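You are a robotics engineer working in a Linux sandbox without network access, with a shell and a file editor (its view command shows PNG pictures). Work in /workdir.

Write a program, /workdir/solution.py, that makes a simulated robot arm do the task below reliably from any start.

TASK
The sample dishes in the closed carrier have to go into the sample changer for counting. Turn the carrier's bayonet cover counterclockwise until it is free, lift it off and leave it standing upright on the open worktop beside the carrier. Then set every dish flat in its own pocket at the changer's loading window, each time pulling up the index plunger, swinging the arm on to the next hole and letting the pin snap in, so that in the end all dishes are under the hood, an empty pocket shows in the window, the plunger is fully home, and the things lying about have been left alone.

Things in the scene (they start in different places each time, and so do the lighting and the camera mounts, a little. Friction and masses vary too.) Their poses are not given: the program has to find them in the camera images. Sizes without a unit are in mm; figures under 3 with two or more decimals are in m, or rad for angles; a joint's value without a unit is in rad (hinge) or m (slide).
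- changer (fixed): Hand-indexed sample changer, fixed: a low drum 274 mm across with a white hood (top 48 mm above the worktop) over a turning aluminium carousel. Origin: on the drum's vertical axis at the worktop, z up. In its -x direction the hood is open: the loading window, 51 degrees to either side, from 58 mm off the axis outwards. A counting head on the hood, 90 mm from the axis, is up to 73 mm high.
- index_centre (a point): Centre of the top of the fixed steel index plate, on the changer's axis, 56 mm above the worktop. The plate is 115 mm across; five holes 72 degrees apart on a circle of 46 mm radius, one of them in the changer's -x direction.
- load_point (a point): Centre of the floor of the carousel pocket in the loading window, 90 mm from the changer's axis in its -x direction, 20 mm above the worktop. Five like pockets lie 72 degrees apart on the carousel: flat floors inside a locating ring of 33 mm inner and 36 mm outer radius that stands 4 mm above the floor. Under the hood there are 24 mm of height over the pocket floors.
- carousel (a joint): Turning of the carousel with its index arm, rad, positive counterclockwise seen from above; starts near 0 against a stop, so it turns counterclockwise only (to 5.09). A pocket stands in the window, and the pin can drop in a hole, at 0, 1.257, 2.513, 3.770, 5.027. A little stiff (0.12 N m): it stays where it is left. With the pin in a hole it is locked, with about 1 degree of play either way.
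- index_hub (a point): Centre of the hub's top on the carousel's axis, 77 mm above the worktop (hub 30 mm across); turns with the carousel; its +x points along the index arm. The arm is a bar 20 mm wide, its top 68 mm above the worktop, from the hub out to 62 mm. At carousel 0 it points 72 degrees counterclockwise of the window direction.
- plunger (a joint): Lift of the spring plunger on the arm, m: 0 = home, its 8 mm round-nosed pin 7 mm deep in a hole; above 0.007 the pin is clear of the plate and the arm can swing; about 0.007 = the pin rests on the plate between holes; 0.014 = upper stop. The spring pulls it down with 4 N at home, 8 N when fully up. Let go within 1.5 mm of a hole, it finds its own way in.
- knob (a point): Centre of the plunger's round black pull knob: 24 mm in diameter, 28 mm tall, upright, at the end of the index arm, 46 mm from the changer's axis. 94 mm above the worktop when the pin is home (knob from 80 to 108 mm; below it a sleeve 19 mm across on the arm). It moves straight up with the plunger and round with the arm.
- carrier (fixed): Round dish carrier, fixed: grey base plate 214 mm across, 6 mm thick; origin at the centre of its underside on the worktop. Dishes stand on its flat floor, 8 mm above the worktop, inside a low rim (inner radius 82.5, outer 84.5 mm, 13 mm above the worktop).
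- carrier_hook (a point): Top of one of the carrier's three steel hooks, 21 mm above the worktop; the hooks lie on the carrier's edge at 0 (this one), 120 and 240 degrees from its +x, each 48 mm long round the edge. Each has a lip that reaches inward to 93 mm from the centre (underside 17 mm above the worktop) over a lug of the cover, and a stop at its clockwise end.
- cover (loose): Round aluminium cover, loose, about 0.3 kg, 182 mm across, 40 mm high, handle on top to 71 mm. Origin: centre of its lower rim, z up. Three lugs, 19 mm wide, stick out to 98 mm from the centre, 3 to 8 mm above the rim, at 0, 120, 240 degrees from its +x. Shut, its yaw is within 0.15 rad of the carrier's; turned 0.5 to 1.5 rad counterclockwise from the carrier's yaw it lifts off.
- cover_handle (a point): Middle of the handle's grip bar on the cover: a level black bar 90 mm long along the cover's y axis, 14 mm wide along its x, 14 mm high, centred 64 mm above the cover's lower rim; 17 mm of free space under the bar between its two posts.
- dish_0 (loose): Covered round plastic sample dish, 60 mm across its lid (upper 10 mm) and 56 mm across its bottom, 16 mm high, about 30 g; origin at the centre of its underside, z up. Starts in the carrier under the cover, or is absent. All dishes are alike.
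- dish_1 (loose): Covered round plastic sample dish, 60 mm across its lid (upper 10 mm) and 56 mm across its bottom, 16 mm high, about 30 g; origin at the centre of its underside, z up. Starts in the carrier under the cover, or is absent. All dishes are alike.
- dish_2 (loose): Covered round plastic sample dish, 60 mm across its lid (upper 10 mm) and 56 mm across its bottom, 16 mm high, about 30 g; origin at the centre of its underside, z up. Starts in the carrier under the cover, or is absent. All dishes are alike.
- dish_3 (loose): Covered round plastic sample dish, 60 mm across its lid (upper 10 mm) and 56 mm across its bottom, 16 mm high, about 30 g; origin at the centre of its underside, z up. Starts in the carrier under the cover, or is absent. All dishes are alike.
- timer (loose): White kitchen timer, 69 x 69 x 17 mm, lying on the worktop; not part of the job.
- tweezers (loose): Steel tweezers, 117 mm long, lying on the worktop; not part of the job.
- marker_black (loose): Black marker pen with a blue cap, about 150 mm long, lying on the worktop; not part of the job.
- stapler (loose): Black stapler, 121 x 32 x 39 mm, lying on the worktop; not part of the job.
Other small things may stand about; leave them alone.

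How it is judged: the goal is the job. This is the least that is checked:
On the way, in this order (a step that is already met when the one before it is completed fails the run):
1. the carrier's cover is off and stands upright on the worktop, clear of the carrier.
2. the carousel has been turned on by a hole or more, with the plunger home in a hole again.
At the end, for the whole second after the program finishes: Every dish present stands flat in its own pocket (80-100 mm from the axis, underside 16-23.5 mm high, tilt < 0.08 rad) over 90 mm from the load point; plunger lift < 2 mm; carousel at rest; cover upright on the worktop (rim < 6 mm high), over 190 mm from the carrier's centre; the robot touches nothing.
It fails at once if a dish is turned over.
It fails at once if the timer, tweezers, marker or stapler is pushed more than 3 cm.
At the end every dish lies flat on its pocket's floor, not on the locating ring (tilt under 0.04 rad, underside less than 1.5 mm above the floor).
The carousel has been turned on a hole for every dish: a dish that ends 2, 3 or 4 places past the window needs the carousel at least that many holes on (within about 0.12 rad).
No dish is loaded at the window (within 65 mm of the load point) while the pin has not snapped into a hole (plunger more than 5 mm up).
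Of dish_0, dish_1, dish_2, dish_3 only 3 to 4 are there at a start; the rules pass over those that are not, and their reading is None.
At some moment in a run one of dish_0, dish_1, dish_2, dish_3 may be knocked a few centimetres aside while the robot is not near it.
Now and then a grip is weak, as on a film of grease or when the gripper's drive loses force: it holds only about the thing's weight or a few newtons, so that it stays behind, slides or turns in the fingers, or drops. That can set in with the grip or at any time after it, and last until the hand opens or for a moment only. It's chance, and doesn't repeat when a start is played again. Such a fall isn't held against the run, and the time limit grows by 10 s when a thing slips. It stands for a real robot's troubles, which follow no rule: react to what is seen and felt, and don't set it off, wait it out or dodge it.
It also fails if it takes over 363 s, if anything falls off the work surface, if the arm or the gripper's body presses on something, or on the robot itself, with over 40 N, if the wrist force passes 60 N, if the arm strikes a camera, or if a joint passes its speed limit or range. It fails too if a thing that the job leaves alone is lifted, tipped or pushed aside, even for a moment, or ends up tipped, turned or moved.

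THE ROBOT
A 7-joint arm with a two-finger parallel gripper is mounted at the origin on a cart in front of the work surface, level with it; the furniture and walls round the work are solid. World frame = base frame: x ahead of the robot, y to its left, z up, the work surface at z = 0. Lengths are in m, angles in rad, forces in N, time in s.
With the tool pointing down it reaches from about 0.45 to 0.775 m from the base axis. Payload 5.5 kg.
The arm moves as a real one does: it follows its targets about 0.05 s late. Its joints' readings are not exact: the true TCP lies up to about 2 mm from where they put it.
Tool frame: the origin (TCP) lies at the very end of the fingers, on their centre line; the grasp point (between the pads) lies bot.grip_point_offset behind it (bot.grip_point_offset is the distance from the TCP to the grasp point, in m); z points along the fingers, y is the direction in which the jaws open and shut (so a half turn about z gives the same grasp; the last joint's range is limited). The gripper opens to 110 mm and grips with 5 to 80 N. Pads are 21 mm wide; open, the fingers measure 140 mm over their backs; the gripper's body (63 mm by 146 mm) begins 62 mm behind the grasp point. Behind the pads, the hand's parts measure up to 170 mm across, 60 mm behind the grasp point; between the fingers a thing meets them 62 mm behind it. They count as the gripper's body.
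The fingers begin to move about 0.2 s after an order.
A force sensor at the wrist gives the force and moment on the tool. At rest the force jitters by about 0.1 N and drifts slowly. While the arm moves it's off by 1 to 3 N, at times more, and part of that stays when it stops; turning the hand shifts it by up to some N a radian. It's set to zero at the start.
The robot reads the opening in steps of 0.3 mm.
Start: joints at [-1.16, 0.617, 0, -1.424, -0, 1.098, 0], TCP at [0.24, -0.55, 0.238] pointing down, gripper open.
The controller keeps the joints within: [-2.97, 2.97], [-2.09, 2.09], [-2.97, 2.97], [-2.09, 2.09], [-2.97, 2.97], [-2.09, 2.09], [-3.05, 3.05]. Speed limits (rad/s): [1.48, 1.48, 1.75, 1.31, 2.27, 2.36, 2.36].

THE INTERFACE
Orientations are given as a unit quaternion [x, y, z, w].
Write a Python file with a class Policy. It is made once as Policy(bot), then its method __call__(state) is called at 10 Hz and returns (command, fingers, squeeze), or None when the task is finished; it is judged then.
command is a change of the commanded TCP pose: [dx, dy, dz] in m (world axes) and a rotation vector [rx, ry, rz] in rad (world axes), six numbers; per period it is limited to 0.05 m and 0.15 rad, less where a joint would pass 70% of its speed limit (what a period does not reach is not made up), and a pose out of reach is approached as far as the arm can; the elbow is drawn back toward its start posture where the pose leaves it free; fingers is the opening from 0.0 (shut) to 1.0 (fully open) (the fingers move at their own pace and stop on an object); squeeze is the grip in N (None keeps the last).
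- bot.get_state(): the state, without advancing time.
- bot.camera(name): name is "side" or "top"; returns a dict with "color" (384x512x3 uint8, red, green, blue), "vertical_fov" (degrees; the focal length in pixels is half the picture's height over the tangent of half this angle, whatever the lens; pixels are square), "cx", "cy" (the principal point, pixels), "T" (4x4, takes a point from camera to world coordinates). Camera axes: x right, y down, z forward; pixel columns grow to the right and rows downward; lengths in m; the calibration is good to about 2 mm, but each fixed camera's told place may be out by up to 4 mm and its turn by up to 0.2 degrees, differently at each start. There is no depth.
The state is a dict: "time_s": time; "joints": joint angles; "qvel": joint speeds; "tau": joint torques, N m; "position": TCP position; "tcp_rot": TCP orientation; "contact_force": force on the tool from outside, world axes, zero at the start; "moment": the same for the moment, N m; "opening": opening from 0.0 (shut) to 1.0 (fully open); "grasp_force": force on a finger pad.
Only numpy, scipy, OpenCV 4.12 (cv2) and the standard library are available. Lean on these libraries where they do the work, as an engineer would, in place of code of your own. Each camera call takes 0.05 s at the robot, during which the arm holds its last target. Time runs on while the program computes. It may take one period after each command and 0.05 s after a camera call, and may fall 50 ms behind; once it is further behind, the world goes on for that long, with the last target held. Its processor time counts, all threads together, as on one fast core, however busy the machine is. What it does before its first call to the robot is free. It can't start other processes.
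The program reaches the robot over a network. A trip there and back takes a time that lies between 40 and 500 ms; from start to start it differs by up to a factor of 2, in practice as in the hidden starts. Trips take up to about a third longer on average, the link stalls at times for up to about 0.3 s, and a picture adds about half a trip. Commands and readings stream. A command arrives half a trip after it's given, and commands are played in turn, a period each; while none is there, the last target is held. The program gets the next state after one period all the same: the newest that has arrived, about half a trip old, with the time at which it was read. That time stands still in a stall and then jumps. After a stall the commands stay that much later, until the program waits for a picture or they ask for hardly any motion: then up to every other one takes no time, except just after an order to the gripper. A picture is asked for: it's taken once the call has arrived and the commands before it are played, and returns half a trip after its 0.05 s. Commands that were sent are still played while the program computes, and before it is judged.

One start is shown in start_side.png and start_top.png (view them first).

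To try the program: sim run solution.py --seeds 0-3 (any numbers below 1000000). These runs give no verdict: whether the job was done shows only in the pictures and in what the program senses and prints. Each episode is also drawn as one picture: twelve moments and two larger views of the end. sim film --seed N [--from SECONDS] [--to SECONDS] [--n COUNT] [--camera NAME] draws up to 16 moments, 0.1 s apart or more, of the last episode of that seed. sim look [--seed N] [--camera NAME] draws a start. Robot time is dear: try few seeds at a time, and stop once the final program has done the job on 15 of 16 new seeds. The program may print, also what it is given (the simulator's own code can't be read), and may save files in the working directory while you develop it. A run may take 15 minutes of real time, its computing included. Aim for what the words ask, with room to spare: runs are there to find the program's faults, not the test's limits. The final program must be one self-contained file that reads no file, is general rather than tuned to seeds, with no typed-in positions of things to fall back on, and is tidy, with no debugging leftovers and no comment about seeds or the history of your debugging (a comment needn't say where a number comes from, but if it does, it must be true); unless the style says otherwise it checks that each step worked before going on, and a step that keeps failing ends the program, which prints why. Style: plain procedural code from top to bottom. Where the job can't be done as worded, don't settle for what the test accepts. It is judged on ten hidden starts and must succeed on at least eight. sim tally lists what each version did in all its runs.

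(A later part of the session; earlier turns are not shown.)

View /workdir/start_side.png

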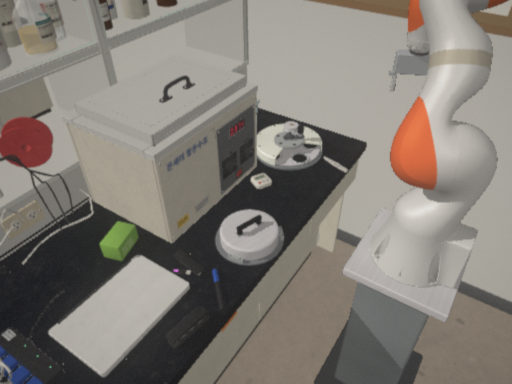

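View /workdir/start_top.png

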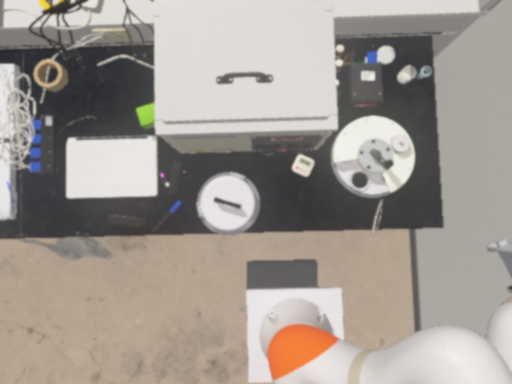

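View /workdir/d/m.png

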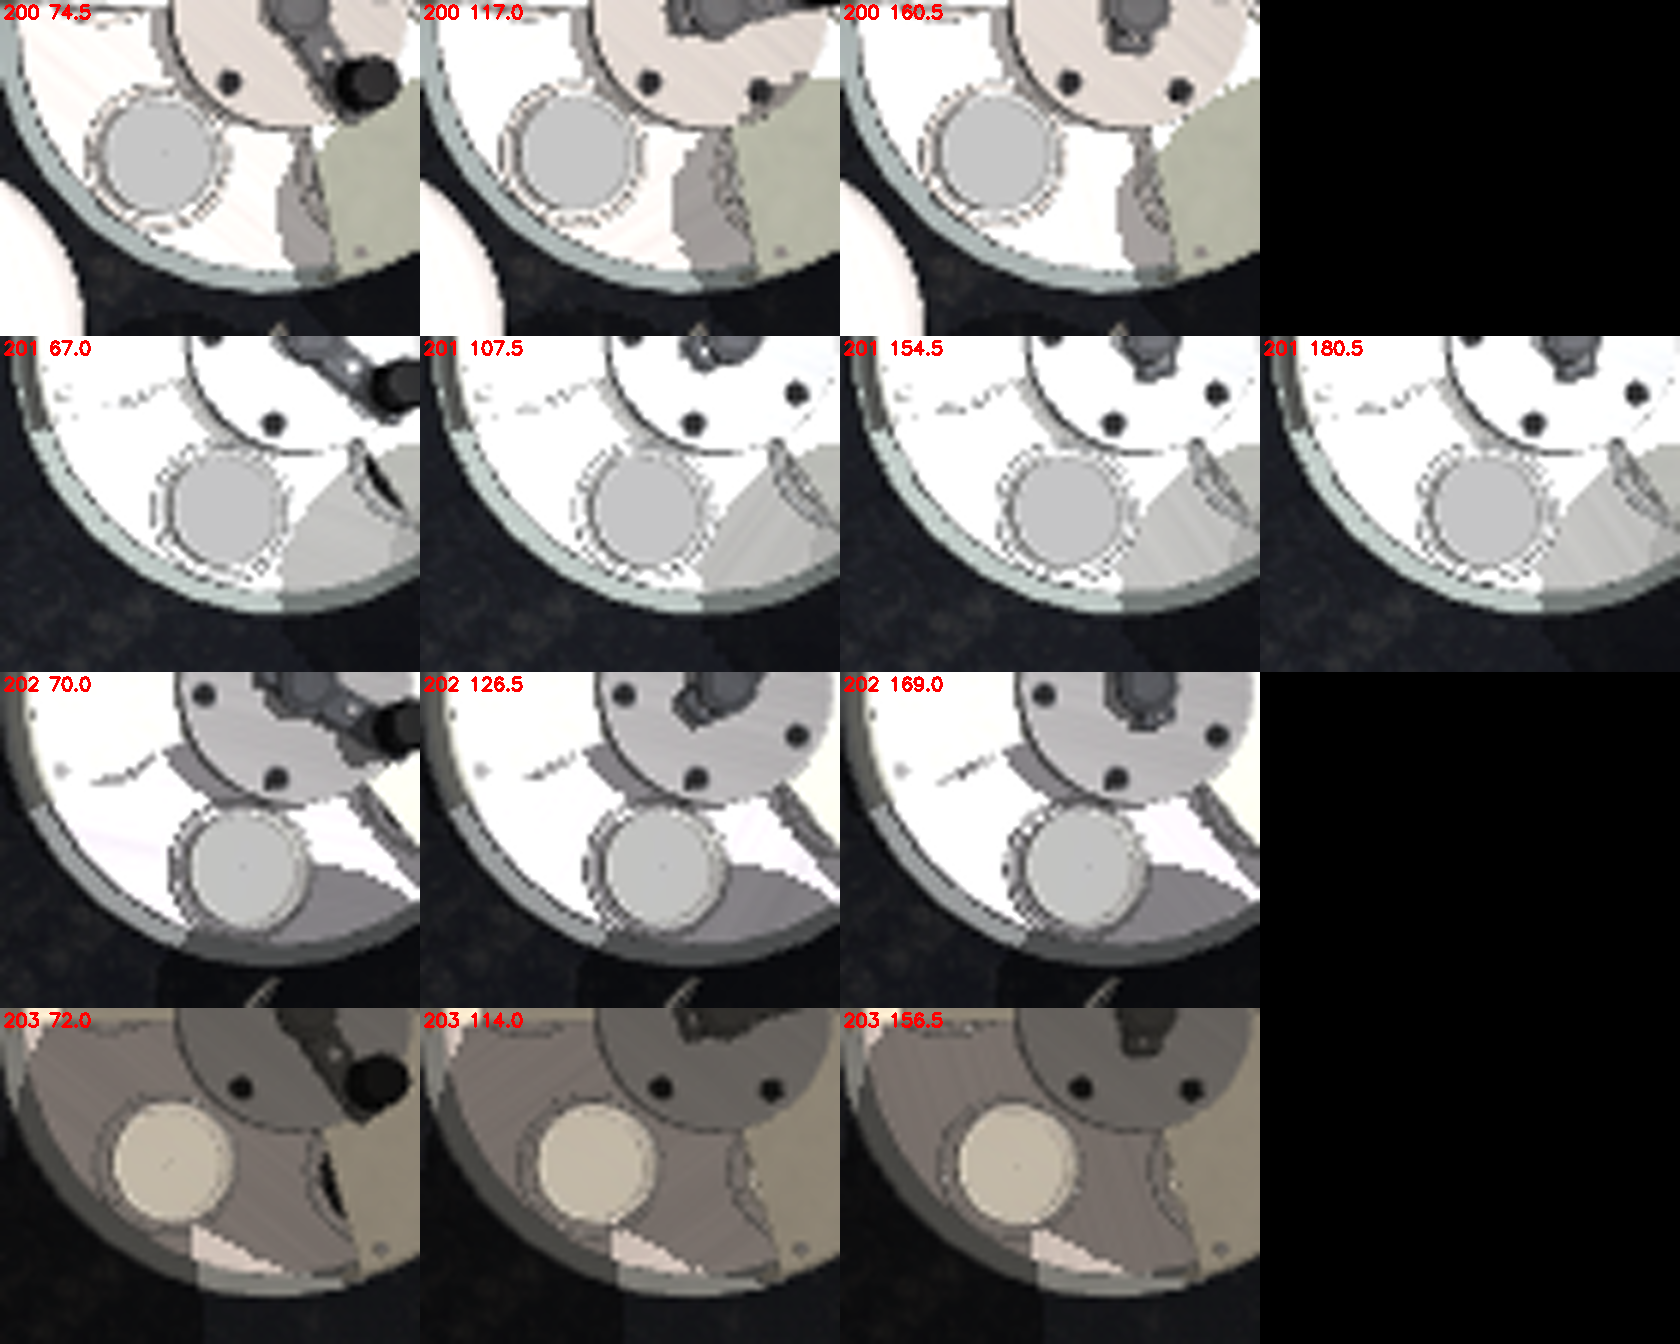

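```bash
cd /workdir; sim run solution.py --seeds 204-209 | tee d/o1
```

```text
seed 204: ran (218.67 s, 0.06 s of it while the program computed)
  peaks (forces smoothed over 0.04 s; joint_speed as a share of its limit): {'wrist_N': 14.65, 'joint_speed': 0.51}
  printed:
     39.7 s  cover set down, 1 mm from its spot
     51.1 s  the grip on the dish did not hold (1.0 N)
     81.0 s  dish set down, +1.8 mm along the pads
     97.4 s  carousel turned on, -0.5 degrees from the hole's middle
    120.5 s  dish set down, +0.5 mm along the pads
    138.0 s  carousel turned on, -0.1 degrees from the hole's middle
    160.3 s  dish set down, -1.0 mm along the pads
    177.5 s  carousel turned on, -0.5 degrees from the hole's middle
    200.2 s  dish set down, -1.3 mm along the pads
    217.0 s  carousel turned on, +0.1 degrees from the hole's middle
    217.0 s  done: 4 dishes are under the hood
seed 205: ran (163.02 s, 0.05 s of it while the program computed)
  peaks (forces smoothed over 0.04 s; joint_speed as a share of its limit): {'wrist_N': 12.59, 'joint_speed': 0.55}
  printed:
     40.4 s  cover set down, 4 mm from its spot
     64.2 s  dish set down, +1.7 mm along the pads
     80.2 s  carousel turned on, -0.4 degrees from the hole's middle
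    102.8 s  dish set down, -0.3 mm along the pads
    119.7 s  carousel turned on, +0.0 degrees from the hole's middle
    144.7 s  dish set down, +0.6 mm along the pads
    161.4 s  carousel turned on, -0.3 degrees from the hole's middle
    161.4 s  done: 3 dishes are under the hood
seed 206: ran (166.24 s)
  peaks (forces smoothed over 0.04 s; joint_speed as a share of its limit): {'wrist_N': 18.06, 'joint_speed': 0.56}
  printed:
     41.1 s  cover set down, 3 mm from its spot
     65.7 s  dish set down, +2.6 mm along the pads
     82.0 s  carousel turned on, -0.3 degrees from the hole's middle
    107.0 s  dish set down, +5.0 mm along the pads
    124.0 s  carousel turned on, -0.1 degrees from the hole's middle
    147.7 s  dish set down, -0.5 mm along the pads
    164.6 s  carousel turned on, -0.3 degrees from the hole's middle
    164.6 s  done: 3 dishes are under the hood
seed 207: ran (228.82 s, 0.06 s of it while the program computed)
  peaks (forces smoothed over 0.04 s; joint_speed as a share of its limit): {'wrist_N': 12.03, 'joint_speed': 0.5}
  printed:
     40.9 s  cover set down, 4 mm from its spot
     52.2 s  the grip on the dish did not hold (2.4 N)
     82.8 s  dish set down, +1.6 mm along the pads
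     99.9 s  carousel turned on, -0.5 degrees from the hole's middle
    124.2 s  dish set down, +1.1 mm along the pads
    143.9 s  carousel turned on, +0.0 degrees from the hole's middle
    168.2 s  dish set down, +0.2 mm along the pads
    186.0 s  carousel turned on, -0.2 degrees from the hole's middle
    210.3 s  dish set down, -0.5 mm along the pads
    227.2 s  carousel turned on, -0.2 degrees from the hole's middle
    227.2 s  done: 4 dishes are under the hood
seed 208: ran (204.6 s, 0.06 s of it while the program computed)
  peaks (forces smoothed over 0.04 s; joint_speed as a share of its limit): {'wrist_N': 23.3, 'joint_speed': 0.62}
  printed:
     39.6 s  cover set down, 1 mm from its spot
     63.0 s  dish set down, -0.5 mm along the pads
     79.4 s  carousel turned on, -0.3 degrees from the hole's middle
    102.0 s  dish set down, +0.5 mm along the pads
    121.3 s  carousel turned on, +0.0 degrees from the hole's middle
    145.3 s  dish set down, +1.9 mm along the pads
    162.6 s  carousel turned on, -0.0 degrees from the hole's middle
    186.8 s  dish set down, +2.6 mm along the pads
    203.0 s  carousel turned on, -0.1 degrees from the hole's middle
    203.0 s  done: 4 dishes are under the hood
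seed 209: ran (237.77 s, 0.05 s of it while the program computed)
  peaks (forces smoothed over 0.04 s; joint_speed as a share of its limit): {'wrist_N': 15.92, 'joint_speed': 0.5}
  printed:
     26.5 s  the cover did not turn with the hand (9 N grip)
     32.3 s  the cover is 216 mm from its spot
     67.3 s  cover set down, 2 mm from its spot
     92.3 s  dish set down, +1.8 mm along the pads
    109.0 s  carousel turned on, -0.5 degrees from the hole's middle
    134.8 s  dish set down, +2.5 mm along the pads
    152.6 s  carousel turned on, -0.0 degrees from the hole's middle
    176.7 s  dish set down, -0.4 mm along the pads
    194.2 s  carousel turned on, -0.4 degrees from the hole's middle
    218.1 s  dish set down, +0.6 mm along the pads
    236.1 s  carousel turned on, +0.1 degrees from the hole's middle
    236.1 s  done: 4 dishes are under the hood
seed 204 drawn, picture: /workdir/pics/film_43_204.png
seed 205 drawn, picture: /workdir/pics/film_43_205.png
seed 206 drawn, picture: /workdir/pics/film_43_206.png
seed 207 drawn, picture: /workdir/pics/film_43_207.png
seed 208 drawn, picture: /workdir/pics/film_43_208.png
seed 209 drawn, picture: /workdir/pics/film_43_209.png
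6 run
```

```bash
cd /workdir; sim run solution.py --seeds 210-215 | tee d/o2
```

```text
seed 210: ran (169.33 s)
  peaks (forces smoothed over 0.04 s; joint_speed as a share of its limit): {'wrist_N': 24.32, 'joint_speed': 0.57}
  printed:
     42.4 s  cover set down, 1 mm from its spot
     66.9 s  dish set down, +1.9 mm along the pads
     83.1 s  carousel turned on, -0.3 degrees from the hole's middle
    105.7 s  dish set down, -1.4 mm along the pads
    125.2 s  carousel turned on, -0.2 degrees from the hole's middle
    150.9 s  dish set down, +5.6 mm along the pads
    167.7 s  carousel turned on, -0.3 degrees from the hole's middle
    167.7 s  done: 3 dishes are under the hood
seed 211: ran (164.26 s, 0.05 s of it while the program computed)
  peaks (forces smoothed over 0.04 s; joint_speed as a share of its limit): {'wrist_N': 16.2, 'joint_speed': 0.5}
  printed:
     42.3 s  cover set down, 3 mm from its spot
     65.0 s  dish set down, -2.4 mm along the pads
     81.2 s  carousel turned on, -0.6 degrees from the hole's middle
    105.1 s  dish set down, +0.5 mm along the pads
    122.2 s  carousel turned on, -0.1 degrees from the hole's middle
    145.7 s  dish set down, -2.4 mm along the pads
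    162.6 s  carousel turned on, -0.4 degrees from the hole's middle
    162.6 s  done: 3 dishes are under the hood
seed 212: ran (223.18 s, 0.06 s of it while the program computed)
  peaks (forces smoothed over 0.04 s; joint_speed as a share of its limit): {'wrist_N': 15.75, 'joint_speed': 0.59}
  printed:
     41.5 s  cover set down, 6 mm from its spot
     64.5 s  dish set down, -3.4 mm along the pads
     81.7 s  carousel turned on, -0.4 degrees from the hole's middle
    104.8 s  dish set down, -2.8 mm along the pads
    123.4 s  carousel turned on, -0.4 degrees from the hole's middle
    146.5 s  dish set down, -0.9 mm along the pads
    164.5 s  carousel turned on, +0.1 degrees from the hole's middle
    175.5 s  the grip on the dish did not hold (0.9 N)
    204.7 s  dish set down, -0.4 mm along the pads
    221.5 s  carousel turned on, -0.2 degrees from the hole's middle
    221.5 s  done: 4 dishes are under the hood
seed 213: ran (162.03 s, 0.05 s of it while the program computed)
  peaks (forces smoothed over 0.04 s; joint_speed as a share of its limit): {'wrist_N': 9.25, 'joint_speed': 0.5}
  printed:
     39.1 s  cover set down, 2 mm from its spot
     63.5 s  dish set down, +1.0 mm along the pads
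     79.8 s  carousel turned on, -0.4 degrees from the hole's middle
    103.1 s  dish set down, -1.0 mm along the pads
    120.2 s  carousel turned on, +0.3 degrees from the hole's middle
    143.3 s  dish set down, -2.4 mm along the pads
    160.4 s  carousel turned on, -0.7 degrees from the hole's middle
    160.4 s  done: 3 dishes are under the hood
seed 214: ran (207.61 s, 0.06 s of it while the program computed)
  peaks (forces smoothed over 0.04 s; joint_speed as a share of its limit): {'wrist_N': 15.04, 'joint_speed': 0.54}
  printed:
     41.2 s  cover set down, 1 mm from its spot
     64.3 s  dish set down, -2.6 mm along the pads
     81.4 s  carousel turned on, -0.5 degrees from the hole's middle
    106.5 s  dish set down, +2.6 mm along the pads
    123.8 s  carousel turned on, -0.1 degrees from the hole's middle
    148.4 s  dish set down, +0.9 mm along the pads
    165.5 s  carousel turned on, -0.2 degrees from the hole's middle
    188.9 s  dish set down, +0.3 mm along the pads
    205.9 s  carousel turned on, -0.1 degrees from the hole's middle
    205.9 s  done: 4 dishes are under the hood
seed 215: ran (185.97 s)
  peaks (forces smoothed over 0.04 s; joint_speed as a share of its limit): {'wrist_N': 12.35, 'joint_speed': 0.62}
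  printed:
     23.6 s  the cover did not turn with the hand (32 N grip)
     28.9 s  the cover is 308 mm from its spot
     62.1 s  cover set down, 7 mm from its spot
     85.4 s  dish set down, +0.6 mm along the pads
    102.5 s  carousel turned on, -0.2 degrees from the hole's middle
    125.5 s  dish set down, -0.5 mm along the pads
    143.7 s  carousel turned on, -0.3 degrees from the hole's middle
    166.9 s  dish set down, +0.6 mm along the pads
    184.3 s  carousel turned on, +0.1 degrees from the hole's middle
    184.3 s  done: 3 dishes are under the hood
seed 210 drawn, picture: /workdir/pics/film_49_210.png
seed 211 drawn, picture: /workdir/pics/film_49_211.png
seed 212 drawn, picture: /workdir/pics/film_49_212.png
seed 213 drawn, picture: /workdir/pics/film_49_213.png
seed 214 drawn, picture: /workdir/pics/film_49_214.png
seed 215 drawn, picture: /workdir/pics/film_49_215.png
6 run
```

```bash
cd /workdir; sim tally | tail -30; grep -hE "seed|set down" d/o1 d/o2 | head -90; cat seat.py; ls pics | grep -E "film_(37|43|49)"
```

```bash
cd /workdir; cat solution.py
```

```text
version 1, cap.py: 2 runs, on seeds 0-1; peak wrist force 0 N, highest fall 0 mm, largest shift of a thing to be left alone 0 mm
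version 2, cap.py: 10 runs, on seeds 2-11; peak wrist force 0 N, highest fall 0 mm, largest shift of a thing to be left alone 0 mm
version 3, ex1.py: 1 runs, on seeds 0; peak wrist force 20 N, highest fall 0 mm, largest shift of a thing to be left alone 0 mm
version 4, ex2.py: 2 runs, on seeds 0,8; peak wrist force 63 N, highest fall 0 mm, largest shift of a thing to be left alone 0 mm
version 5, ex3.py: 1 runs, on seeds 0; peak wrist force 33 N, highest fall 0 mm, largest shift of a thing to be left alone 0 mm
version 6, ex4.py: 1 runs, on seeds 0; peak wrist force 21 N, highest fall 0 mm, largest shift of a thing to be left alone 0 mm
version 7, dev.py: 7 runs, on seeds 0-4; peak wrist force 26 N, highest fall 0 mm, largest shift of a thing to be left alone 0 mm
version 8, ex5.py: 1 runs, on seeds 2; peak wrist force 16 N, highest fall 0 mm, largest shift of a thing to be left alone 0 mm
version 9, fault.py: 2 runs, on seeds 5-6; peak wrist force 25 N, highest fall 18 mm, largest shift of a thing to be left alone 0 mm
version 10, solution.py: 4 runs, on seeds 100-103; peak wrist force 26 N, highest fall 0 mm, largest shift of a thing to be left alone 0 mm
version 11, cov.py: 2 runs, on seeds 100,103; peak wrist force 15 N, highest fall 0 mm, largest shift of a thing to be left alone 0 mm
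version 12, solution.py as it stands: 16 runs, on seeds 200-215; peak wrist force 26 N, highest fall 0 mm, largest shift of a thing to be left alone 0 mm
seed 204: ran (218.67 s, 0.06 s of it while the program computed)
     39.7 s  cover set down, 1 mm from its spot
     81.0 s  dish set down, +1.8 mm along the pads
    120.5 s  dish set down, +0.5 mm along the pads
    160.3 s  dish set down, -1.0 mm along the pads
    200.2 s  dish set down, -1.3 mm along the pads
seed 205: ran (163.02 s, 0.05 s of it while the program computed)
     40.4 s  cover set down, 4 mm from its spot
     64.2 s  dish set down, +1.7 mm along the pads
    102.8 s  dish set down, -0.3 mm along the pads
    144.7 s  dish set down, +0.6 mm along the pads
seed 206: ran (166.24 s)
     41.1 s  cover set down, 3 mm from its spot
     65.7 s  dish set down, +2.6 mm along the pads
    107.0 s  dish set down, +5.0 mm along the pads
    147.7 s  dish set down, -0.5 mm along the pads
seed 207: ran (228.82 s, 0.06 s of it while the program computed)
     40.9 s  cover set down, 4 mm from its spot
     82.8 s  dish set down, +1.6 mm along the pads
    124.2 s  dish set down, +1.1 mm along the pads
    168.2 s  dish set down, +0.2 mm along the pads
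    210.3 s  dish set down, -0.5 mm along the pads
seed 208: ran (204.6 s, 0.06 s of it while the program computed)
     39.6 s  cover set down, 1 mm from its spot
     63.0 s  dish set down, -0.5 mm along the pads
    102.0 s  dish set down, +0.5 mm along the pads
    145.3 s  dish set down, +1.9 mm along the pads
    186.8 s  dish set down, +2.6 mm along the pads
seed 209: ran (237.77 s, 0.05 s of it while the program computed)
     67.3 s  cover set down, 2 mm from its spot
     92.3 s  dish set down, +1.8 mm along the pads
    134.8 s  dish set down, +2.5 mm along the pads
    176.7 s  dish set down, -0.4 mm along the pads
    218.1 s  dish set down, +0.6 mm along the pads
seed 204 drawn, picture: /workdir/pics/film_43_204.png
seed 205 drawn, picture: /workdir/pics/film_43_205.png
seed 206 drawn, picture: /workdir/pics/film_43_206.png
seed 207 drawn, picture: /workdir/pics/film_43_207.png
seed 208 drawn, picture: /workdir/pics/film_43_208.png
seed 209 drawn, picture: /workdir/pics/film_43_209.png
seed 210: ran (169.33 s)
     42.4 s  cover set down, 1 mm from its spot
     66.9 s  dish set down, +1.9 mm along the pads
    105.7 s  dish set down, -1.4 mm along the pads
    150.9 s  dish set down, +5.6 mm along the pads
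seed 211: ran (164.26 s, 0.05 s of it while the program computed)
     42.3 s  cover set down, 3 mm from its spot
     65.0 s  dish set down, -2.4 mm along the pads
    105.1 s  dish set down, +0.5 mm along the pads
    145.7 s  dish set down, -2.4 mm along the pads
seed 212: ran (223.18 s, 0.06 s of it while the program computed)
     41.5 s  cover set down, 6 mm from its spot
     64.5 s  dish set down, -3.4 mm along the pads
    104.8 s  dish set down, -2.8 mm along the pads
    146.5 s  dish set down, -0.9 mm along the pads
    204.7 s  dish set down, -0.4 mm along the pads
seed 213: ran (162.03 s, 0.05 s of it while the program computed)
     39.1 s  cover set down, 2 mm from its spot
     63.5 s  dish set down, +1.0 mm along the pads
    103.1 s  dish set down, -1.0 mm along the pads
    143.3 s  dish set down, -2.4 mm along the pads
seed 214: ran (207.61 s, 0.06 s of it while the program computed)
     41.2 s  cover set down, 1 mm from its spot
     64.3 s  dish set down, -2.6 mm along the pads
    106.5 s  dish set down, +2.6 mm along the pads
    148.4 s  dish set down, +0.9 mm along the pads
    188.9 s  dish set down, +0.3 mm along the pads
seed 215: ran (185.97 s)
     62.1 s  cover set down, 7 mm from its spot
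     85.4 s  dish set down, +0.6 mm along the pads
    125.5 s  dish set down, -0.5 mm along the pads
    166.9 s  dish set down, +0.6 mm along the pads
seed 210 drawn, picture: /workdir/pics/film_49_210.png
seed 211 drawn, picture: /workdir/pics/film_49_211.png
seed 212 drawn, picture: /workdir/pics/film_49_212.png
seed 213 drawn, picture: /workdir/pics/film_49_213.png
seed 214 drawn, picture: /workdir/pics/film_49_214.png
seed 215 drawn, picture: /workdir/pics/film_49_215.png
import sys,subprocess,cv2,numpy as np,re
# usage: seat.py seed:t,t,... ; zoom on the changer in the clean film frames
rows=[]
for a in sys.argv[1:]:
    seed,ts=a.split(':');row=[];box=None
    for t in ts.split(','):
        t=float(t);o=subprocess.run(f'sim film --seed {seed} --from {t} --to {t+.1} --n 1 --camera top',shell=True,capture_output=True,text=True).stdout
        im=cv2.imread(o.split()[-1])
        if box is None:
            g=im[:,:600].mean(2).astype(np.float32);r=np.hypot(*np.mgrid[-56:57,-56:57]);k=((r>32)&(r<44))/((r>32)&(r<44)).sum()-((r>50)&(r<56))/((r>50)&(r<56)).sum()
            sc=cv2.filter2D(g,-1,k);sc[:,:370]=0;sc[:120]=0;sc[260:]=0;box=np.unravel_index(sc.argmax(),sc.shape)
        y,x=box;c=cv2.resize(im[y-2:y+54,x-48:x+22],None,fx=6,fy=6,interpolation=cv2.INTER_CUBIC);cv2.putText(c,f'{seed} {t}',(3,18),0,.6,(0,0,255),2);row.append(c)
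    rows.append(np.hstack((row+[0*row[0]]*4)[:4]))
cv2.imwrite('d/m.png',np.vstack(rows))
film_37_200.png
film_37_201.png
film_37_202.png
film_37_203.png
film_43_204.png
film_43_205.png
film_43_206.png
film_43_207.png
film_43_208.png
film_43_209.png
film_49_210.png
film_49_211.png
film_49_212.png
film_49_213.png
film_49_214.png
film_49_215.png
```

```text
"""Open the dish carrier and load its dishes into the hand-indexed sample changer.

The job is a generator that yields one command per control period. Things are found in the
top camera's picture; what the camera's calibration is out by is measured by touch, on the
plunger knob and on the cover's handle. Lengths are in m, angles in rad, forces in N.

A hand pose is [x, y, z, jaw, lean]: the TCP, the bearing along which the jaws move, and a
tilt about that axis which carries the wrist toward the bearing jaw - 90 degrees.
"""
from types import SimpleNamespace

import cv2
import numpy as np
from scipy import ndimage, optimize
from scipy.spatial.transform import Rotation

# Changer
DRUM_R, HOOD_R, HOOD_Z, WINDOW_HALF = 0.137, 0.1335, 0.048, np.radians(51)
PLATE_R, PLATE_Z, HOLE_CIRCLE, STEP = 0.058, 0.056, 0.046, 2 * np.pi / 5
POCKET_CIRCLE, POCKET_Z, POCKET_MARK_R = 0.090, 0.020, 0.0255
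PLATE_TOUCH_R = 0.084  # From the axis to a dish's centre when its lid is felt to meet the index plate.
KNOB_R, KNOB_TOP, KNOB_GRIP_Z = 0.012, 0.108, 0.086

# Carrier, cover and dishes
CARRIER_R, BASE_Z, FLOOR_Z, RIM_R, RIM_Z = 0.107, 0.006, 0.008, 0.0835, 0.013
HOOK_R, HOOK_HALF, HOOK_Z = 0.093, 0.025, 0.021
COVER_R, LUG_R, COVER_H = 0.091, 0.098, 0.040
BAR_LENGTH, BAR_WIDTH, BAR_Z, BAR_TOP = 0.090, 0.014, 0.064, 0.071
FREE_TURN = 0.8  # Frees any shut cover, with some to spare.
DISH_R, DISH_WIDTH, DISH_H, DISH_GRIP_Z = 0.030, 0.059, 0.016, 0.008
FEWEST_DISHES = 3
CLUTTER_H = 0.017  # Height assumed for anything else that lies on the worktop.

# Robot
PERIOD, FULL_OPENING = 0.1, 0.110
FINGER_WIDTH, FINGER_THICKNESS, HAND_HALF_LENGTH, HAND_HALF_WIDTH = 0.021, 0.015, 0.085, 0.032
MIN_REACH, LEANING_REACH, COVER_LEAN = 0.415, 0.400, 0.11
TRAVEL_Z, CARRY_Z, LOOK_Z = 0.135, 0.092, 0.200

# Carrying grips are light, so that a thing slides in the fingers before the wrist is overloaded.
TOUCH_GRIP, DISH_GRIP, COVER_GRIP, KNOB_GRIP, TURN_GRIP = 6, 12, 16, 16, 80
TWIST_STIFFNESS = 20  # N m per rad, of the turning grip on the handle.
TRIES = 5

AROUND = np.linspace(0, 2 * np.pi, 72, endpoint=False)


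class GiveUp(Exception):
    """A step keeps failing, or cannot be done."""


# ---------------------------------------------------------------- plane geometry

def unit(angle):
    return np.stack([np.cos(angle), np.sin(angle)], -1)


def bearing(v):
    return np.arctan2(v[..., 1], v[..., 0])


def norm(v):
    return np.linalg.norm(v, axis=-1)


def wrap(angle, period=2 * np.pi):
    return (angle + period / 2) % period - period / 2


def grid(centre, half, cell):
    """Points [i along x, j along y, 2] of a regular grid about a centre."""
    counts = np.round(np.broadcast_to(half, 2) / cell)
    axes = [c + cell * np.arange(-n, n + 1) for c, n in zip(centre, counts)]
    return np.stack(np.meshgrid(*axes, indexing="ij"), -1)


def peak(score):
    return np.unravel_index(score.argmax(), score.shape)


def lookup(values, xy, points):
    """Values of a map over the grid xy at the given points."""
    index = (points - xy[0, 0]) / (xy[1, 0, 0] - xy[0, 0, 0])
    return ndimage.map_coordinates(values, np.moveaxis(index, -1, 0), order=0, mode="nearest")


# ---------------------------------------------------------------- reading pictures

def colours(view, xy, z):
    """Colours seen at a 2-D array of points on the level z."""
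    world = np.dstack([xy, np.full(xy.shape[:2], z)])
    local = (world - view["T"][:3, 3]) @ view["T"][:3, :3]
    focal = len(view["color"]) / 2 / np.tan(np.radians(view["vertical_fov"]) / 2)
    pixels = focal * local[..., :2] / local[..., 2:] + [view["cx"], view["cy"]]
    return cv2.remap(view["color"].astype(np.float32), pixels.astype(np.float32), None, cv2.INTER_CUBIC)


def grey(view, xy, z):
    return colours(view, xy, z).mean(-1)


def rays(centre, angles, radii):
    return centre + unit(angles)[:, None] * radii[None, :, None]


def find_disc(view, radius, z, outer_radius, centre=(0.55, 0.0), half=(0.25, 0.6)):
    """Rough centre of a large bright disc; by default all that the arm can reach is searched."""
    cell = 0.004
    xy = grid(centre, np.add(half, outer_radius + 0.02), cell)
    r = norm(grid((0, 0), outer_radius + 0.02, cell))
    inside = (r > radius - 0.035) & (r < radius - 0.008)
    outside = (r > outer_radius + 0.006) & (r < outer_radius + 0.02)
    score = cv2.filter2D(grey(view, xy, z), -1, inside / inside.sum() - outside / outside.sum())
    score *= (abs(xy - centre) < half).all(-1)
    if score.max() < 40:
        raise GiveUp(f"nothing round of {2000 * radius:.0f} mm is to be seen")
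    return xy[peak(score)]


def fit_circle(view, centre, radius, z, sign=1, angles=AROUND, span=0.008):
    """Exact centre of a circular edge; sign 1: bright inside, -1: dark inside, 0: either."""
    radii = radius + np.arange(-span, span, 0.00025)
    for _ in range(2):
        points = rays(centre, angles, radii)
        slope = ndimage.gaussian_filter1d(grey(view, points, z), 5, axis=1, order=1, mode="nearest")
        strength = -sign * slope if sign else abs(slope)
        edge = points[np.arange(len(angles)), strength.argmax(1)]
        centre = optimize.least_squares(lambda c: 1000 * (norm(edge - c) - radius), centre, loss="cauchy").x
    return centre


def dark_spot(view, centre, radius, z):
    """Centroid of a small dark spot."""
    xy = grid(centre, radius, 0.0005)
    level = grey(view, xy, z)
    inside = norm(xy - centre) < radius
    weight = inside * np.clip((level[inside].min() + np.percentile(level[inside], 85)) / 2 - level, 1e-6, None)
    return np.average(xy.reshape(-1, 2), 0, weight.ravel())


def pocket_darkness(view, changer, angles):
    """Brightness of the middle of a pocket at each bearing, as a share of the hood's."""
    hood = np.median(grey(view, rays(changer, AROUND, np.array([0.11, 0.12])), HOOD_Z))
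    patch = rays(np.zeros(2), AROUND[::6], np.array([0.008, 0.014, 0.02])).reshape(-1, 2)
    points = (changer + POCKET_CIRCLE * unit(angles))[:, None] + patch
    return grey(view, points, POCKET_Z).mean(1) / hood


def find_empty_pocket(view, changer, angles):
    """Centre of the dark floor of an empty pocket at one of the bearings."""
    darkness = pocket_darkness(view, changer, angles)
    if darkness.min() > 0.55:
        raise GiveUp("no empty pocket shows in the changer's window")
    guess = changer + POCKET_CIRCLE * unit(angles[darkness.argmin()])
    return fit_circle(view, guess, POCKET_MARK_R, POCKET_Z, sign=-1)


def find_changer(view):
    """The changer's axis and the bearing of its window, from the pocket and the four open holes."""
    centre = find_disc(view, DRUM_R, HOOD_Z, DRUM_R)
    pocket = find_empty_pocket(view, centre, AROUND)
    far_side = np.cos(AROUND - bearing(centre - view["T"][:2, 3])) > -0.1
    hooded = abs(wrap(AROUND - bearing(pocket - centre))) > WINDOW_HALF + 0.15
    centre = fit_circle(view, centre, HOOD_R, HOOD_Z, angles=AROUND[far_side & hooded], span=0.012)
    window = bearing(pocket - centre)
    places = STEP * np.array([0, 2, 3, 4])
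    holes = centre + HOLE_CIRCLE * unit(window + places)
    for radius in (0.009, 0.007):
        holes = np.array([dark_spot(view, hole, radius, PLATE_Z) for hole in holes])

    def misfit(p):
        return 1000 * np.r_[(p[:2] + HOLE_CIRCLE * unit(p[2] + places) - holes).ravel(),
                            p[:2] + POCKET_CIRCLE * unit(p[2]) - pocket]

    fit = optimize.least_squares(misfit, [*centre, window], loss="cauchy")
    if np.median(abs(fit.fun)) > 1:
        raise GiveUp("the index plate's holes cannot be made out")
    return fit.x[:2], fit.x[2]


def find_index_arm(view, changer, angles):
    """Bearing of the index arm to a few degrees, from its dark bar and its black knob."""
    def brightness(points, z):
        return np.log(grey(view, points, z)).mean(1)

    along, across = unit(angles)[:, None], unit(angles + np.pi / 2)[:, None]
    bar = changer + np.linspace(0.02, PLATE_R, 12)[:, None] * along
    knob = changer + HOLE_CIRCLE * along
    score = brightness(knob + 0.017 * unit(AROUND), 0.097) - brightness(knob + 0.009 * unit(AROUND), 0.097)
    for side in (across, -across):
        score += 0.7 * (brightness(bar + 0.014 * side, 0.064) - brightness(bar + 0.007 * side, 0.064))
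    return angles[score.argmax()]


def find_handle(view, near, half):
    """Centre of the cover's handle and the bearing of its bar."""
    centre = find_disc(view, COVER_R, COVER_H, CARRIER_R, near, half)
    xy = grid(centre, 0.068, 0.001)
    level = grey(view, xy, BAR_TOP + BASE_Z)
    inside = norm(xy - centre) < 0.068
    labels, _ = ndimage.label(inside & (level < 0.6 * level[inside].min() + 0.4 * np.median(level)))
    bar = xy[labels == np.bincount(labels[labels > 0]).argmax()]
    along = np.linalg.eigh(np.cov(bar.T))[1][:, 1]
    ends = np.percentile((bar - bar.mean(0)) @ along, [1, 99])
    if abs(np.ptp(ends) - BAR_LENGTH) > 0.02:
        raise GiveUp("the cover's handle cannot be made out")
    return bar.mean(0) + ends.mean() * along, bearing(along)


def find_hooks(view, carrier, shut_bar):
    """Bearing of one of the carrier's hooks; one of them lies nearly square to the shut cover's bar."""
    angles = np.radians(np.arange(360))
    ring = colours(view, rays(carrier, angles, np.linspace(0.096, 0.104, 5)), HOOK_Z)
    unlike_base = abs(ring - np.median(ring, 0)).mean((1, 2)).reshape(3, -1).mean(0)
    score = ndimage.uniform_filter1d(unlike_base, 29, mode="wrap")
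    possible = abs(wrap(angles[:120] - shut_bar - np.pi / 2, np.pi / 3)) < 0.2
    return angles[np.argmax(score * possible)]


def spot_dishes(view, carrier, within):
    """Rough centres of the dishes on the carrier: circles with a bright-to-dark edge most of the way round."""
    cell, z = 0.0015, FLOOR_Z + DISH_H
    xy = grid(carrier, CARRIER_R + DISH_R, cell)
    level = grey(view, xy, z)
    slope = np.stack([ndimage.gaussian_filter(level, 1, order=order) for order in ((1, 0), (0, 1))], -1)
    slope /= np.maximum(norm(slope), 4)[..., None]
    offsets = grid((0, 0), DISH_R + 0.003, cell)
    ring = abs(norm(offsets) - DISH_R) < 0.002
    inward = -unit(bearing(offsets)) * ring[..., None] / ring.sum()
    score = sum(cv2.filter2D(slope[..., k], -1, inward[..., k]) for k in range(2))
    peaks = xy[(score == ndimage.maximum_filter(score, 41)) & (score > 0.65)]
    weight = np.clip(score - 0.4, 0, None).ravel()
    points = xy.reshape(-1, 2)
    centres = np.reshape([np.average(points, 0, weight * (norm(points - p) < 0.018)) for p in peaks], (-1, 2))
    return centres[norm(centres - carrier) < within]


def find_dishes(view, carrier):
    """Centres of the dishes inside the carrier's rim."""
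    return [fit_circle(view, centre, DISH_R, FLOOR_Z + DISH_H, span=0.005)
            for centre in spot_dishes(view, carrier, RIM_R - DISH_R + 0.008)]


def find_stray_dish(view, scene, dishes):
    """A dish that has left the carrier: a plain bright disc where the reference picture showed something else."""
    if pocket_is_covered(view, scene):
        return scene.pocket
    cell, z, xy = 0.002, POCKET_Z + DISH_H, scene.xy
    now, before = (ndimage.gaussian_filter(colours(v, xy, z), (0.7, 0.7, 0)) for v in (view, scene.reference))
    changed = np.clip(abs(now - before).max(-1) / 10, 0, 1) * (now.mean(-1) > 90)
    rough = np.clip(ndimage.gaussian_gradient_magnitude(now.mean(-1), 0.7) / 8, 0, 1)
    r = norm(grid((0, 0), DISH_R + 0.014, cell))

    def mean_over(values, mask):
        return cv2.filter2D(values, -1, mask / mask.sum())

    score = (mean_over(changed, r < DISH_R) - 1.5 * mean_over(rough, r < DISH_R - 0.005)
             - 0.5 * mean_over(changed, (r > DISH_R + 0.006) & (r < DISH_R + 0.014)))
    score[(xy[..., 0] < scene.front) | (xy[..., 1] < scene.changer[1] - DRUM_R)] = 0
    for dish in dishes:
        score[norm(xy - dish) < 0.01] = 0
    if score.max() < 0.1:
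        return None
    dish, eye = xy[peak(score)], view["T"][:3, 3]
    top = support_height(scene, dish) + DISH_H
    dish = eye[:2] + (dish - eye[:2]) * (eye[2] - top) / (eye[2] - z)
    return fit_circle(view, dish, DISH_R, top, sign=0, span=0.006)


def pocket_is_covered(view, scene):
    """Whether none of the dark floor of the pocket in the window shows any more."""
    points = rays(scene.pocket, AROUND, np.linspace(0, POCKET_MARK_R - 0.004, 8))
    return (grey(view, points, POCKET_Z) - grey(scene.reference, points, POCKET_Z)).min() > 30


# ---------------------------------------------------------------- the scene

def survey(view):
    """Everything that can be measured at the start, in the camera's coordinates."""
    changer, window = find_changer(view)
    carrier = fit_circle(view, find_disc(view, CARRIER_R, BASE_Z, CARRIER_R), CARRIER_R, BASE_Z)
    _, shut_bar = find_handle(view, carrier, 0.01)

    cell = 0.002
    xy = grid((carrier + changer) / 2, (0.25, 0.48), cell)
    level = grey(view, xy, 0.004)
    edges = cv2.Canny(np.clip(level, 0, 255).astype(np.uint8), 30, 45, L2gradient=True) > 0
    darkening = -ndimage.gaussian_filter1d(level, 2, axis=0, order=1)
    x, y = xy[..., 0], xy[..., 1]
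    front = np.median(x[:, 0][(darkening * (x < carrier[0])).argmax(0)])
    behind = edges & (x > carrier[0]) & (norm(xy - carrier) > CARRIER_R + 0.015)
    wall = np.median(x[:, 0][behind.argmax(0)][abs(y[0] - carrier[1]) < 0.08])

    edges &= x > front + 0.012
    room = ndimage.distance_transform_edt(~edges) * cell
    overhang = np.clip(front + COVER_R - x, 0, None)
    from_carrier = norm(xy - carrier)
    allowed = ((level < 110) & (overhang < 0.04) & (norm(xy) > LEANING_REACH) & (x < wall)
               & (from_carrier > CARRIER_R + LUG_R + 0.005) & (from_carrier < 0.36))
    merit = np.minimum(room, LUG_R + 0.01) - 0.3 * overhang - 0.02 * from_carrier
    best = peak(np.where(allowed, merit, -1))
    if not allowed[best] or room[best] < COVER_R + 0.004:
        raise GiveUp("there is no room for the cover beside the carrier")

    # The bar is to point roughly outward, with the lugs in the clear whichever way round the cover is.
    bars = bearing(xy[best]) + np.linspace(-0.5, 0.5, 21)
    lugs = bars[:, None] + np.pi / 2 + np.add.outer(np.arange(6) * np.pi / 3, [-0.1, 0.1]).ravel()
    spot_bar = bars[lookup(room, xy, xy[best] + LUG_R * unit(lugs)).min(1).argmax()]

    labels, _ = ndimage.label((room > 0.003) & (x > front))
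    return SimpleNamespace(
        changer=changer, window=window, carrier=carrier, shut_bar=shut_bar, cover_spot=xy[best], spot_bar=spot_bar,
        front=front, wall=wall, xy=xy, clutter=(labels != labels[best]) & (x > front + 0.012),
        changer_error=np.zeros(2), carrier_error=np.zeros(2),
        cover=carrier, bar=shut_bar, hook=None, pocket=None, reference=view, loaded=0)


def to_robot(scene, point):
    """Where the arm has to go for a point seen by the camera."""
    line = scene.changer - scene.carrier
    share = np.clip((point - scene.carrier) @ line / (line @ line), 0, 1)
    return point + share * scene.changer_error + (1 - share) * scene.carrier_error
< truncated lines 323-526 >
...(scene.pocket - scene.changer) - scene.window)


def feel_knob(arm, scene, angle, jaw):
    """From above the knob, take hold of it and correct the camera's error along the jaws."""
    yield from move(arm, np.r_[knob_place(scene, angle), KNOB_GRIP_Z, jaw, 0], speed=0.1)
    if not (yield from centre_on(arm, 2 * KNOB_R)):
        return False
    scene.changer_error = arm.pose[:2] - scene.changer - HOLE_CIRCLE * unit(angle)
    return True


def locate_changer_by_touch(arm, scene):
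    angle = scene.window + STEP
    knob = knob_place(scene, angle)
    arm.opening = 0.06
    yield from travel(arm, scene, knob, TRAVEL_Z, nearest_jaw(arm, angle, knob))
    for direction in (angle, angle + np.pi / 2):
        for _ in range(TRIES):
            felt = yield from feel_knob(arm, scene, angle, nearest_jaw(arm, direction, knob))
            yield from set_fingers(arm, 0.06, TOUCH_GRIP)
            if felt:
                break
        else:
            raise GiveUp("the knob is not where the camera shows it")
    scene.carrier_error = scene.changer_error.copy()
    yield from move_to_height(arm, TRAVEL_Z)


def swing_arm(arm, scene, angle, goal, lift):
    """Pull the plunger up, swing it on to the goal and let go. The jaws lie along the index arm, so a
    carousel that jams only pulls the knob out of them."""
    knob = knob_place(scene, angle)
    jaw = nearest_jaw(arm, angle, knob, goal - angle)
    arm.opening = 0.05
    yield from travel(arm, scene, knob, TRAVEL_Z, jaw)
    yield from settle(arm)
    idle = force(arm)
    if (yield from feel_knob(arm, scene, angle, jaw)):
        arm.squeeze = KNOB_GRIP
        yield from follow(arm, [arm.pose] * 3)
        yield from move_to_height(arm, KNOB_GRIP_Z + lift, speed=0.02)
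        yield from settle(arm)
        if idle[2] - force(arm)[2] > 12:
            yield from move_to_height(arm, arm.pose[2] - 0.001)
            yield from settle(arm)
        pull = idle[2] - force(arm)[2]
        if pull > 6:
            periods = int(abs(goal - angle) / 0.045) + 6
            turns = (goal - angle) * (1 - np.cos(np.linspace(0, np.pi, periods))) / 2
            path = [np.r_[knob_place(scene, angle + turn), arm.pose[2], jaw + turn, 0] for turn in turns]
            yield from follow(arm, path, lambda: norm(force(arm) - idle) > 25 or width(arm) < 1.5 * KNOB_R)
            yield from settle(arm)
            if holds(arm, 2 * KNOB_R):
                scene.changer_error += 1.2 * (deflection(arm) @ unit(goal)) * unit(goal)
        else:
            report(arm, f"the plunger did not come up with the hand (pull {pull:.1f} N)")
    yield from set_fingers(arm, 0.05, KNOB_GRIP)


def index_carousel(arm, scene):
    """Turn the carousel on by one hole; returns the picture that shows the next pocket in the window."""
    start = scene.window + (scene.loaded + 1) * STEP
    goal, angle = start + STEP, start + play(scene)
    for _ in range(TRIES):
        yield from swing_arm(arm, scene, angle, goal, lift=0.011 if angle < start + 0.12 else 0.004)
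        view = yield from look(arm, scene)
        angle = find_index_arm(view, scene.changer, np.arange(start, goal + 0.2, 0.01))
        if angle > goal - 0.4:
            scene.pocket = find_empty_pocket(view, scene.changer, scene.window + np.arange(-0.55, 0.3, 0.05))
            if abs(play(scene)) < 0.024:  # Nearer than this the pin finds its own way in.
                report(arm, f"carousel turned on, {np.degrees(play(scene)):+.1f} degrees from the hole's middle")
                return view
            angle = goal + play(scene)
        report(arm, f"the index arm is {np.degrees(goal - angle):.0f} degrees short of the hole")
    raise GiveUp("the carousel cannot be turned on to the next hole")


# ---------------------------------------------------------------- the cover

def turn_cover(arm, scene, angle):
    """Turn the gripped cover on by at least an angle. Its bayonet catches in places, so the turn ends
    where it runs free. The hand gives way sideways as it turns, and so finds the cover's axis.
    Returns the axis, or None if the cover did not follow."""
    first = arm.pose.copy()
    yield from set_fingers(arm, 0.0, TURN_GRIP)
    yield from move_to_height(arm, arm.pose[2] + 0.0012)
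    yield from settle(arm)

    def caught():
        return abs(arm.state["moment"][2]) > 0.25

    def turn_on(until):
        while not until() and width(arm) < 0.024 and arm.pose[3] < first[3] + angle + 0.5:
            yield from command(arm, arm.pose + np.r_[0.2 * deflection(arm), 0, 0.025, 0])
        yield from settle(arm)

    yield from turn_on(lambda: arm.pose[3] > first[3] + angle)
    yield from turn_on(lambda: not caught())
    for _ in range(2):
        twist = arm.state["moment"][2]
        relief = twist / TWIST_STIFFNESS + 0.06 * np.sign(twist) if caught() else 0.0
        yield from move(arm, arm.pose + np.r_[deflection(arm), 0, relief, 0])
        yield from settle(arm)
    if caught() or not holds(arm, BAR_WIDTH):
        report(arm, f"the cover did not turn with the hand ({arm.state['grasp_force']:.0f} N grip)")
        return None
    if arm.pose[3] > first[3] + 0.5:
        jaws = unit(np.array([first[3], arm.pose[3]]))
        axis = np.linalg.solve(jaws, [jaws[0] @ first[:2], jaws[1] @ arm.pose[:2]])
        scene.carrier_error = axis - scene.carrier
    return to_robot(scene, scene.carrier)


def carry_cover(arm, scene, centre, grip_z):
    """Lift the gripped cover clear of the hooks and dishes and stand it on its spot."""
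    yield from set_fingers(arm, 0.0, COVER_GRIP)
    off_centre = (arm.pose[:2] - centre) @ unit(arm.pose[3] - np.pi / 2)
    idle = force(arm)
    lifted = yield from move_to_height(arm, grip_z + 0.036, 0.03, lambda: norm(force(arm) - idle) > 28)
    yield from settle(arm)
    if not (lifted and holds(arm, BAR_WIDTH)):
        return
    spot = to_robot(scene, scene.cover_spot)
    goal = np.r_[spot + off_centre * unit(scene.spot_bar), arm.pose[2], scene.spot_bar + np.pi / 2, arm.pose[4]]
    if not (yield from move(arm, goal, speed=0.15, stop=lambda: not holds(arm, BAR_WIDTH))):
        return
    yield from settle(arm)
    hanging = force(arm)[2]

    def landed():
        return force(arm)[2] > hanging + 2 or not holds(arm, BAR_WIDTH)

    yield from move_to_height(arm, grip_z + 0.014, 0.04, landed)
    yield from move_to_height(arm, grip_z + 0.001, 0.01, landed)
    yield from settle(arm)
    while not landed() and arm.pose[2] > grip_z - 0.009:
        yield from command(arm, arm.pose - [0, 0, 0.0004, 0, 0])
        yield from settle(arm)


def take_cover_off(arm, scene):
    """Returns the picture that shows the cover standing on its spot."""
    grip_z = BAR_Z - arm.bot.grip_point_offset
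    for attempt in range(TRIES):
        seated = norm(scene.cover - scene.carrier) < 0.008
        turned = wrap(scene.bar - scene.shut_bar - 0.5, np.pi) + 0.5
        turn = max(FREE_TURN - turned, 0.05) if seated and turned < FREE_TURN + 0.1 else 0.0
        on_carrier = norm(scene.cover - scene.carrier) < CARRIER_R + COVER_R
        centre = to_robot(scene, scene.carrier if seated else scene.cover)

        # The hand leans so that at the cover's spot the wrist is further out than the fingers.
        final_jaw = scene.spot_bar + np.pi / 2
        jaw = final_jaw - turn + wrap(scene.bar + np.pi / 2 + turn - final_jaw, np.pi)
        arm.opening = 0.05
        yield from travel(arm, scene, centre, TRAVEL_Z, jaw, COVER_LEAN)
        z = grip_z + BASE_Z * on_carrier
        if attempt == 0:
            yield from move_to_height(arm, z, 0.08)
        elif not (yield from feel_down(arm, COVER_H + FLOOR_Z + DISH_H + 0.005, z)):
            yield from move_to_height(arm, arm.pose[2] + grip_z - COVER_H)  # It lies on top of something.
        yield from centre_on(arm, BAR_WIDTH)
        if turn:
            centre = yield from turn_cover(arm, scene, turn)
        if centre is not None:
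            yield from carry_cover(arm, scene, centre, grip_z)
        yield from set_fingers(arm, max(0.05, width(arm) + 0.015), COVER_GRIP)

        view = yield from look(arm, scene)
        half_way = (scene.cover_spot - scene.carrier) / 2
        scene.cover, scene.bar = find_handle(view, scene.carrier + half_way, abs(half_way) + 0.05)
        miss = norm(scene.cover - scene.cover_spot)
        if miss < 0.01:
            report(arm, f"cover set down, {1000 * miss:.0f} mm from its spot")
            return view
        report(arm, f"the cover is {1000 * miss:.0f} mm from its spot")
    raise GiveUp("the cover cannot be taken off and set down")


# ---------------------------------------------------------------- the dishes

def pick_dish(arm, scene, plan, watch):
    """Grip and lift a dish; False if it does not come up. The arm hides the carrier from the top camera,
    so it is the side camera that can watch for a dish being moved while the hand comes over."""
    before = spot_dishes(arm.bot.camera("side"), scene.carrier, RIM_R) if watch else []
    point = to_robot(scene, plan.dish)
    arm.opening = plan.opening
    yield from travel(arm, scene, point, TRAVEL_Z, nearest_jaw(arm, plan.jaw, point))
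    after = spot_dishes(arm.bot.camera("side"), scene.carrier, RIM_R)
    if not all((norm(after - dish) < 0.005).any() for dish in before):
        report(arm, "a dish has been moved")
        return False

    grip_z = plan.underside + DISH_GRIP_Z
    if not (yield from feel_down(arm, plan.underside + DISH_H + 0.003, grip_z)):
        report(arm, "a finger came down on something")
        return False
    yield from set_fingers(arm, 0.0, DISH_GRIP)
    if holds(arm, DISH_WIDTH) and arm.state["grasp_force"] > DISH_GRIP / 2:
        yield from move_to_height(arm, max(CARRY_Z, grip_z + 0.03), 0.08)
        if holds(arm, DISH_WIDTH):
            return True
    report(arm, f"the grip on the dish did not hold ({arm.state['grasp_force']:.1f} N)")
    yield from set_fingers(arm, plan.opening, DISH_GRIP)
    return False


def feel_plate(arm, axis, outward):
    """Step the gripped dish inward until it presses on the index plate.
    Returns the hand's distance from the axis, and whether the plate was felt."""
    radius, push = PLATE_TOUCH_R + 0.0095, 0.0
    while push < 0.00035 and radius > PLATE_TOUCH_R - 0.008 and holds(arm, DISH_WIDTH):
        radius -= 0.0015 if push < 0.00012 else 0.0007
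        yield from command(arm, np.r_[axis + radius * outward, arm.pose[2:]])
        yield from settle(arm)
        push = deflection(arm) @ outward
    return radius + push, push >= 0.00035


def place_dish(arm, scene):
    """Set the gripped dish into the pocket. A dish rolls a few millimetres along the pads as they shut,
    so on the way down it is touched to the index plate. True if all went as it should."""
    axis = scene.changer + scene.changer_error
    angle = bearing(scene.pocket - scene.changer)
    point = axis + (POCKET_CIRCLE + 0.005) * unit(angle)
    yield from travel(arm, scene, point, arm.pose[2], nearest_jaw(arm, angle + np.pi / 2, point))
    idle = force(arm)
    yield from move_to_height(arm, PLATE_Z - DISH_H + DISH_GRIP_Z, 0.04,
                              lambda: norm(force(arm) - idle) > 15 or not holds(arm, DISH_WIDTH))
    radius, felt = yield from feel_plate(arm, axis, unit(angle))
    if not holds(arm, DISH_WIDTH):
        report(arm, "the dish was lost on the way")
        return False
    yield from move(arm, np.r_[axis + (radius + POCKET_CIRCLE - PLATE_TOUCH_R) * unit(angle), arm.pose[2:]])
    yield from move_to_height(arm, POCKET_Z + DISH_GRIP_Z + 0.003, 0.025)
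    yield from move_to_height(arm, POCKET_Z + DISH_GRIP_Z, 0.008)
    yield from settle(arm)
    well_set = felt and holds(arm, DISH_WIDTH)
    if well_set:
        report(arm, f"dish set down, {1000 * (PLATE_TOUCH_R - radius):+.1f} mm along the pads")
    else:
        report(arm, f"the dish slid in the fingers ({arm.state['grasp_force']:.1f} N grip, plate felt: {felt})")
    yield from set_fingers(arm, 2 * DISH_R + 0.016, DISH_GRIP)
    return well_set


def load_dishes(arm, scene, view):
    """Load and index until every dish is under the hood, deciding each round from a fresh picture."""
    scene.hook = find_hooks(view, scene.carrier, scene.shut_bar)
    scene.pocket = find_empty_pocket(view, scene.changer, np.array([scene.window]))
    # Feeling the knob may have turned the carousel within its play.
    scene.changer_error -= HOLE_CIRCLE * play(scene) * unit(scene.window + STEP + np.pi / 2)
    total, attempts = FEWEST_DISHES, 0
    while True:
        dishes = find_dishes(view, scene.carrier)
        total = max(total, scene.loaded + len(dishes))
        if scene.loaded == total:
            return
        if scene.loaded + len(dishes) == total:
            scene.reference, candidates = view, dishes
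        else:
            candidates = [find_stray_dish(view, scene, dishes)]
            if candidates[0] is None:
                raise GiveUp("a dish is missing")
            report(arm, f"a dish lies astray at {candidates[0].round(3)}")

        attempts += 1
        if attempts > TRIES:
            raise GiveUp("a dish cannot be got into its pocket")
        plan = max((plan_grasp(scene, dish, dishes) for dish in candidates), key=lambda plan: plan.merit)
        if plan.clearance < 0.001 or norm(plan.dish) < MIN_REACH:
            raise GiveUp("the fingers cannot get at a dish")
        watch = candidates is dishes and attempts <= 2  # An alarm that keeps coming is the hand's own shadow.
        placed = (yield from pick_dish(arm, scene, plan, watch)) and (yield from place_dish(arm, scene))
        view = yield from look(arm, scene)
        if placed and pocket_is_covered(view, scene):
            view = yield from index_carousel(arm, scene)
            scene.loaded, scene.reference, attempts = scene.loaded + 1, view, 0


# ---------------------------------------------------------------- the job

def job(bot, state):
    rotation = Rotation.from_quat(state["tcp_rot"])
    pose = np.r_[state["position"], bearing(rotation.apply([0, 1, 0])), 0]
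    arm = SimpleNamespace(bot=bot, state=state, pose=pose, rotation=rotation,
                          opening=FULL_OPENING, squeeze=TOUCH_GRIP)
    try:
        scene = survey(bot.camera("top"))
        yield from locate_changer_by_touch(arm, scene)
        view = yield from take_cover_off(arm, scene)
        yield from load_dishes(arm, scene, view)
        report(arm, f"done: {scene.loaded} dishes are under the hood")
    except GiveUp as reason:
        report(arm, f"stopped: {reason}")


class Policy:
    def __init__(self, bot):
        self.bot, self.steps = bot, None

    def __call__(self, state):
        try:
            if self.steps is None:
                self.steps = job(self.bot, state)
                return next(self.steps)
            return self.steps.send(state)
        except StopIteration:
            return None
```

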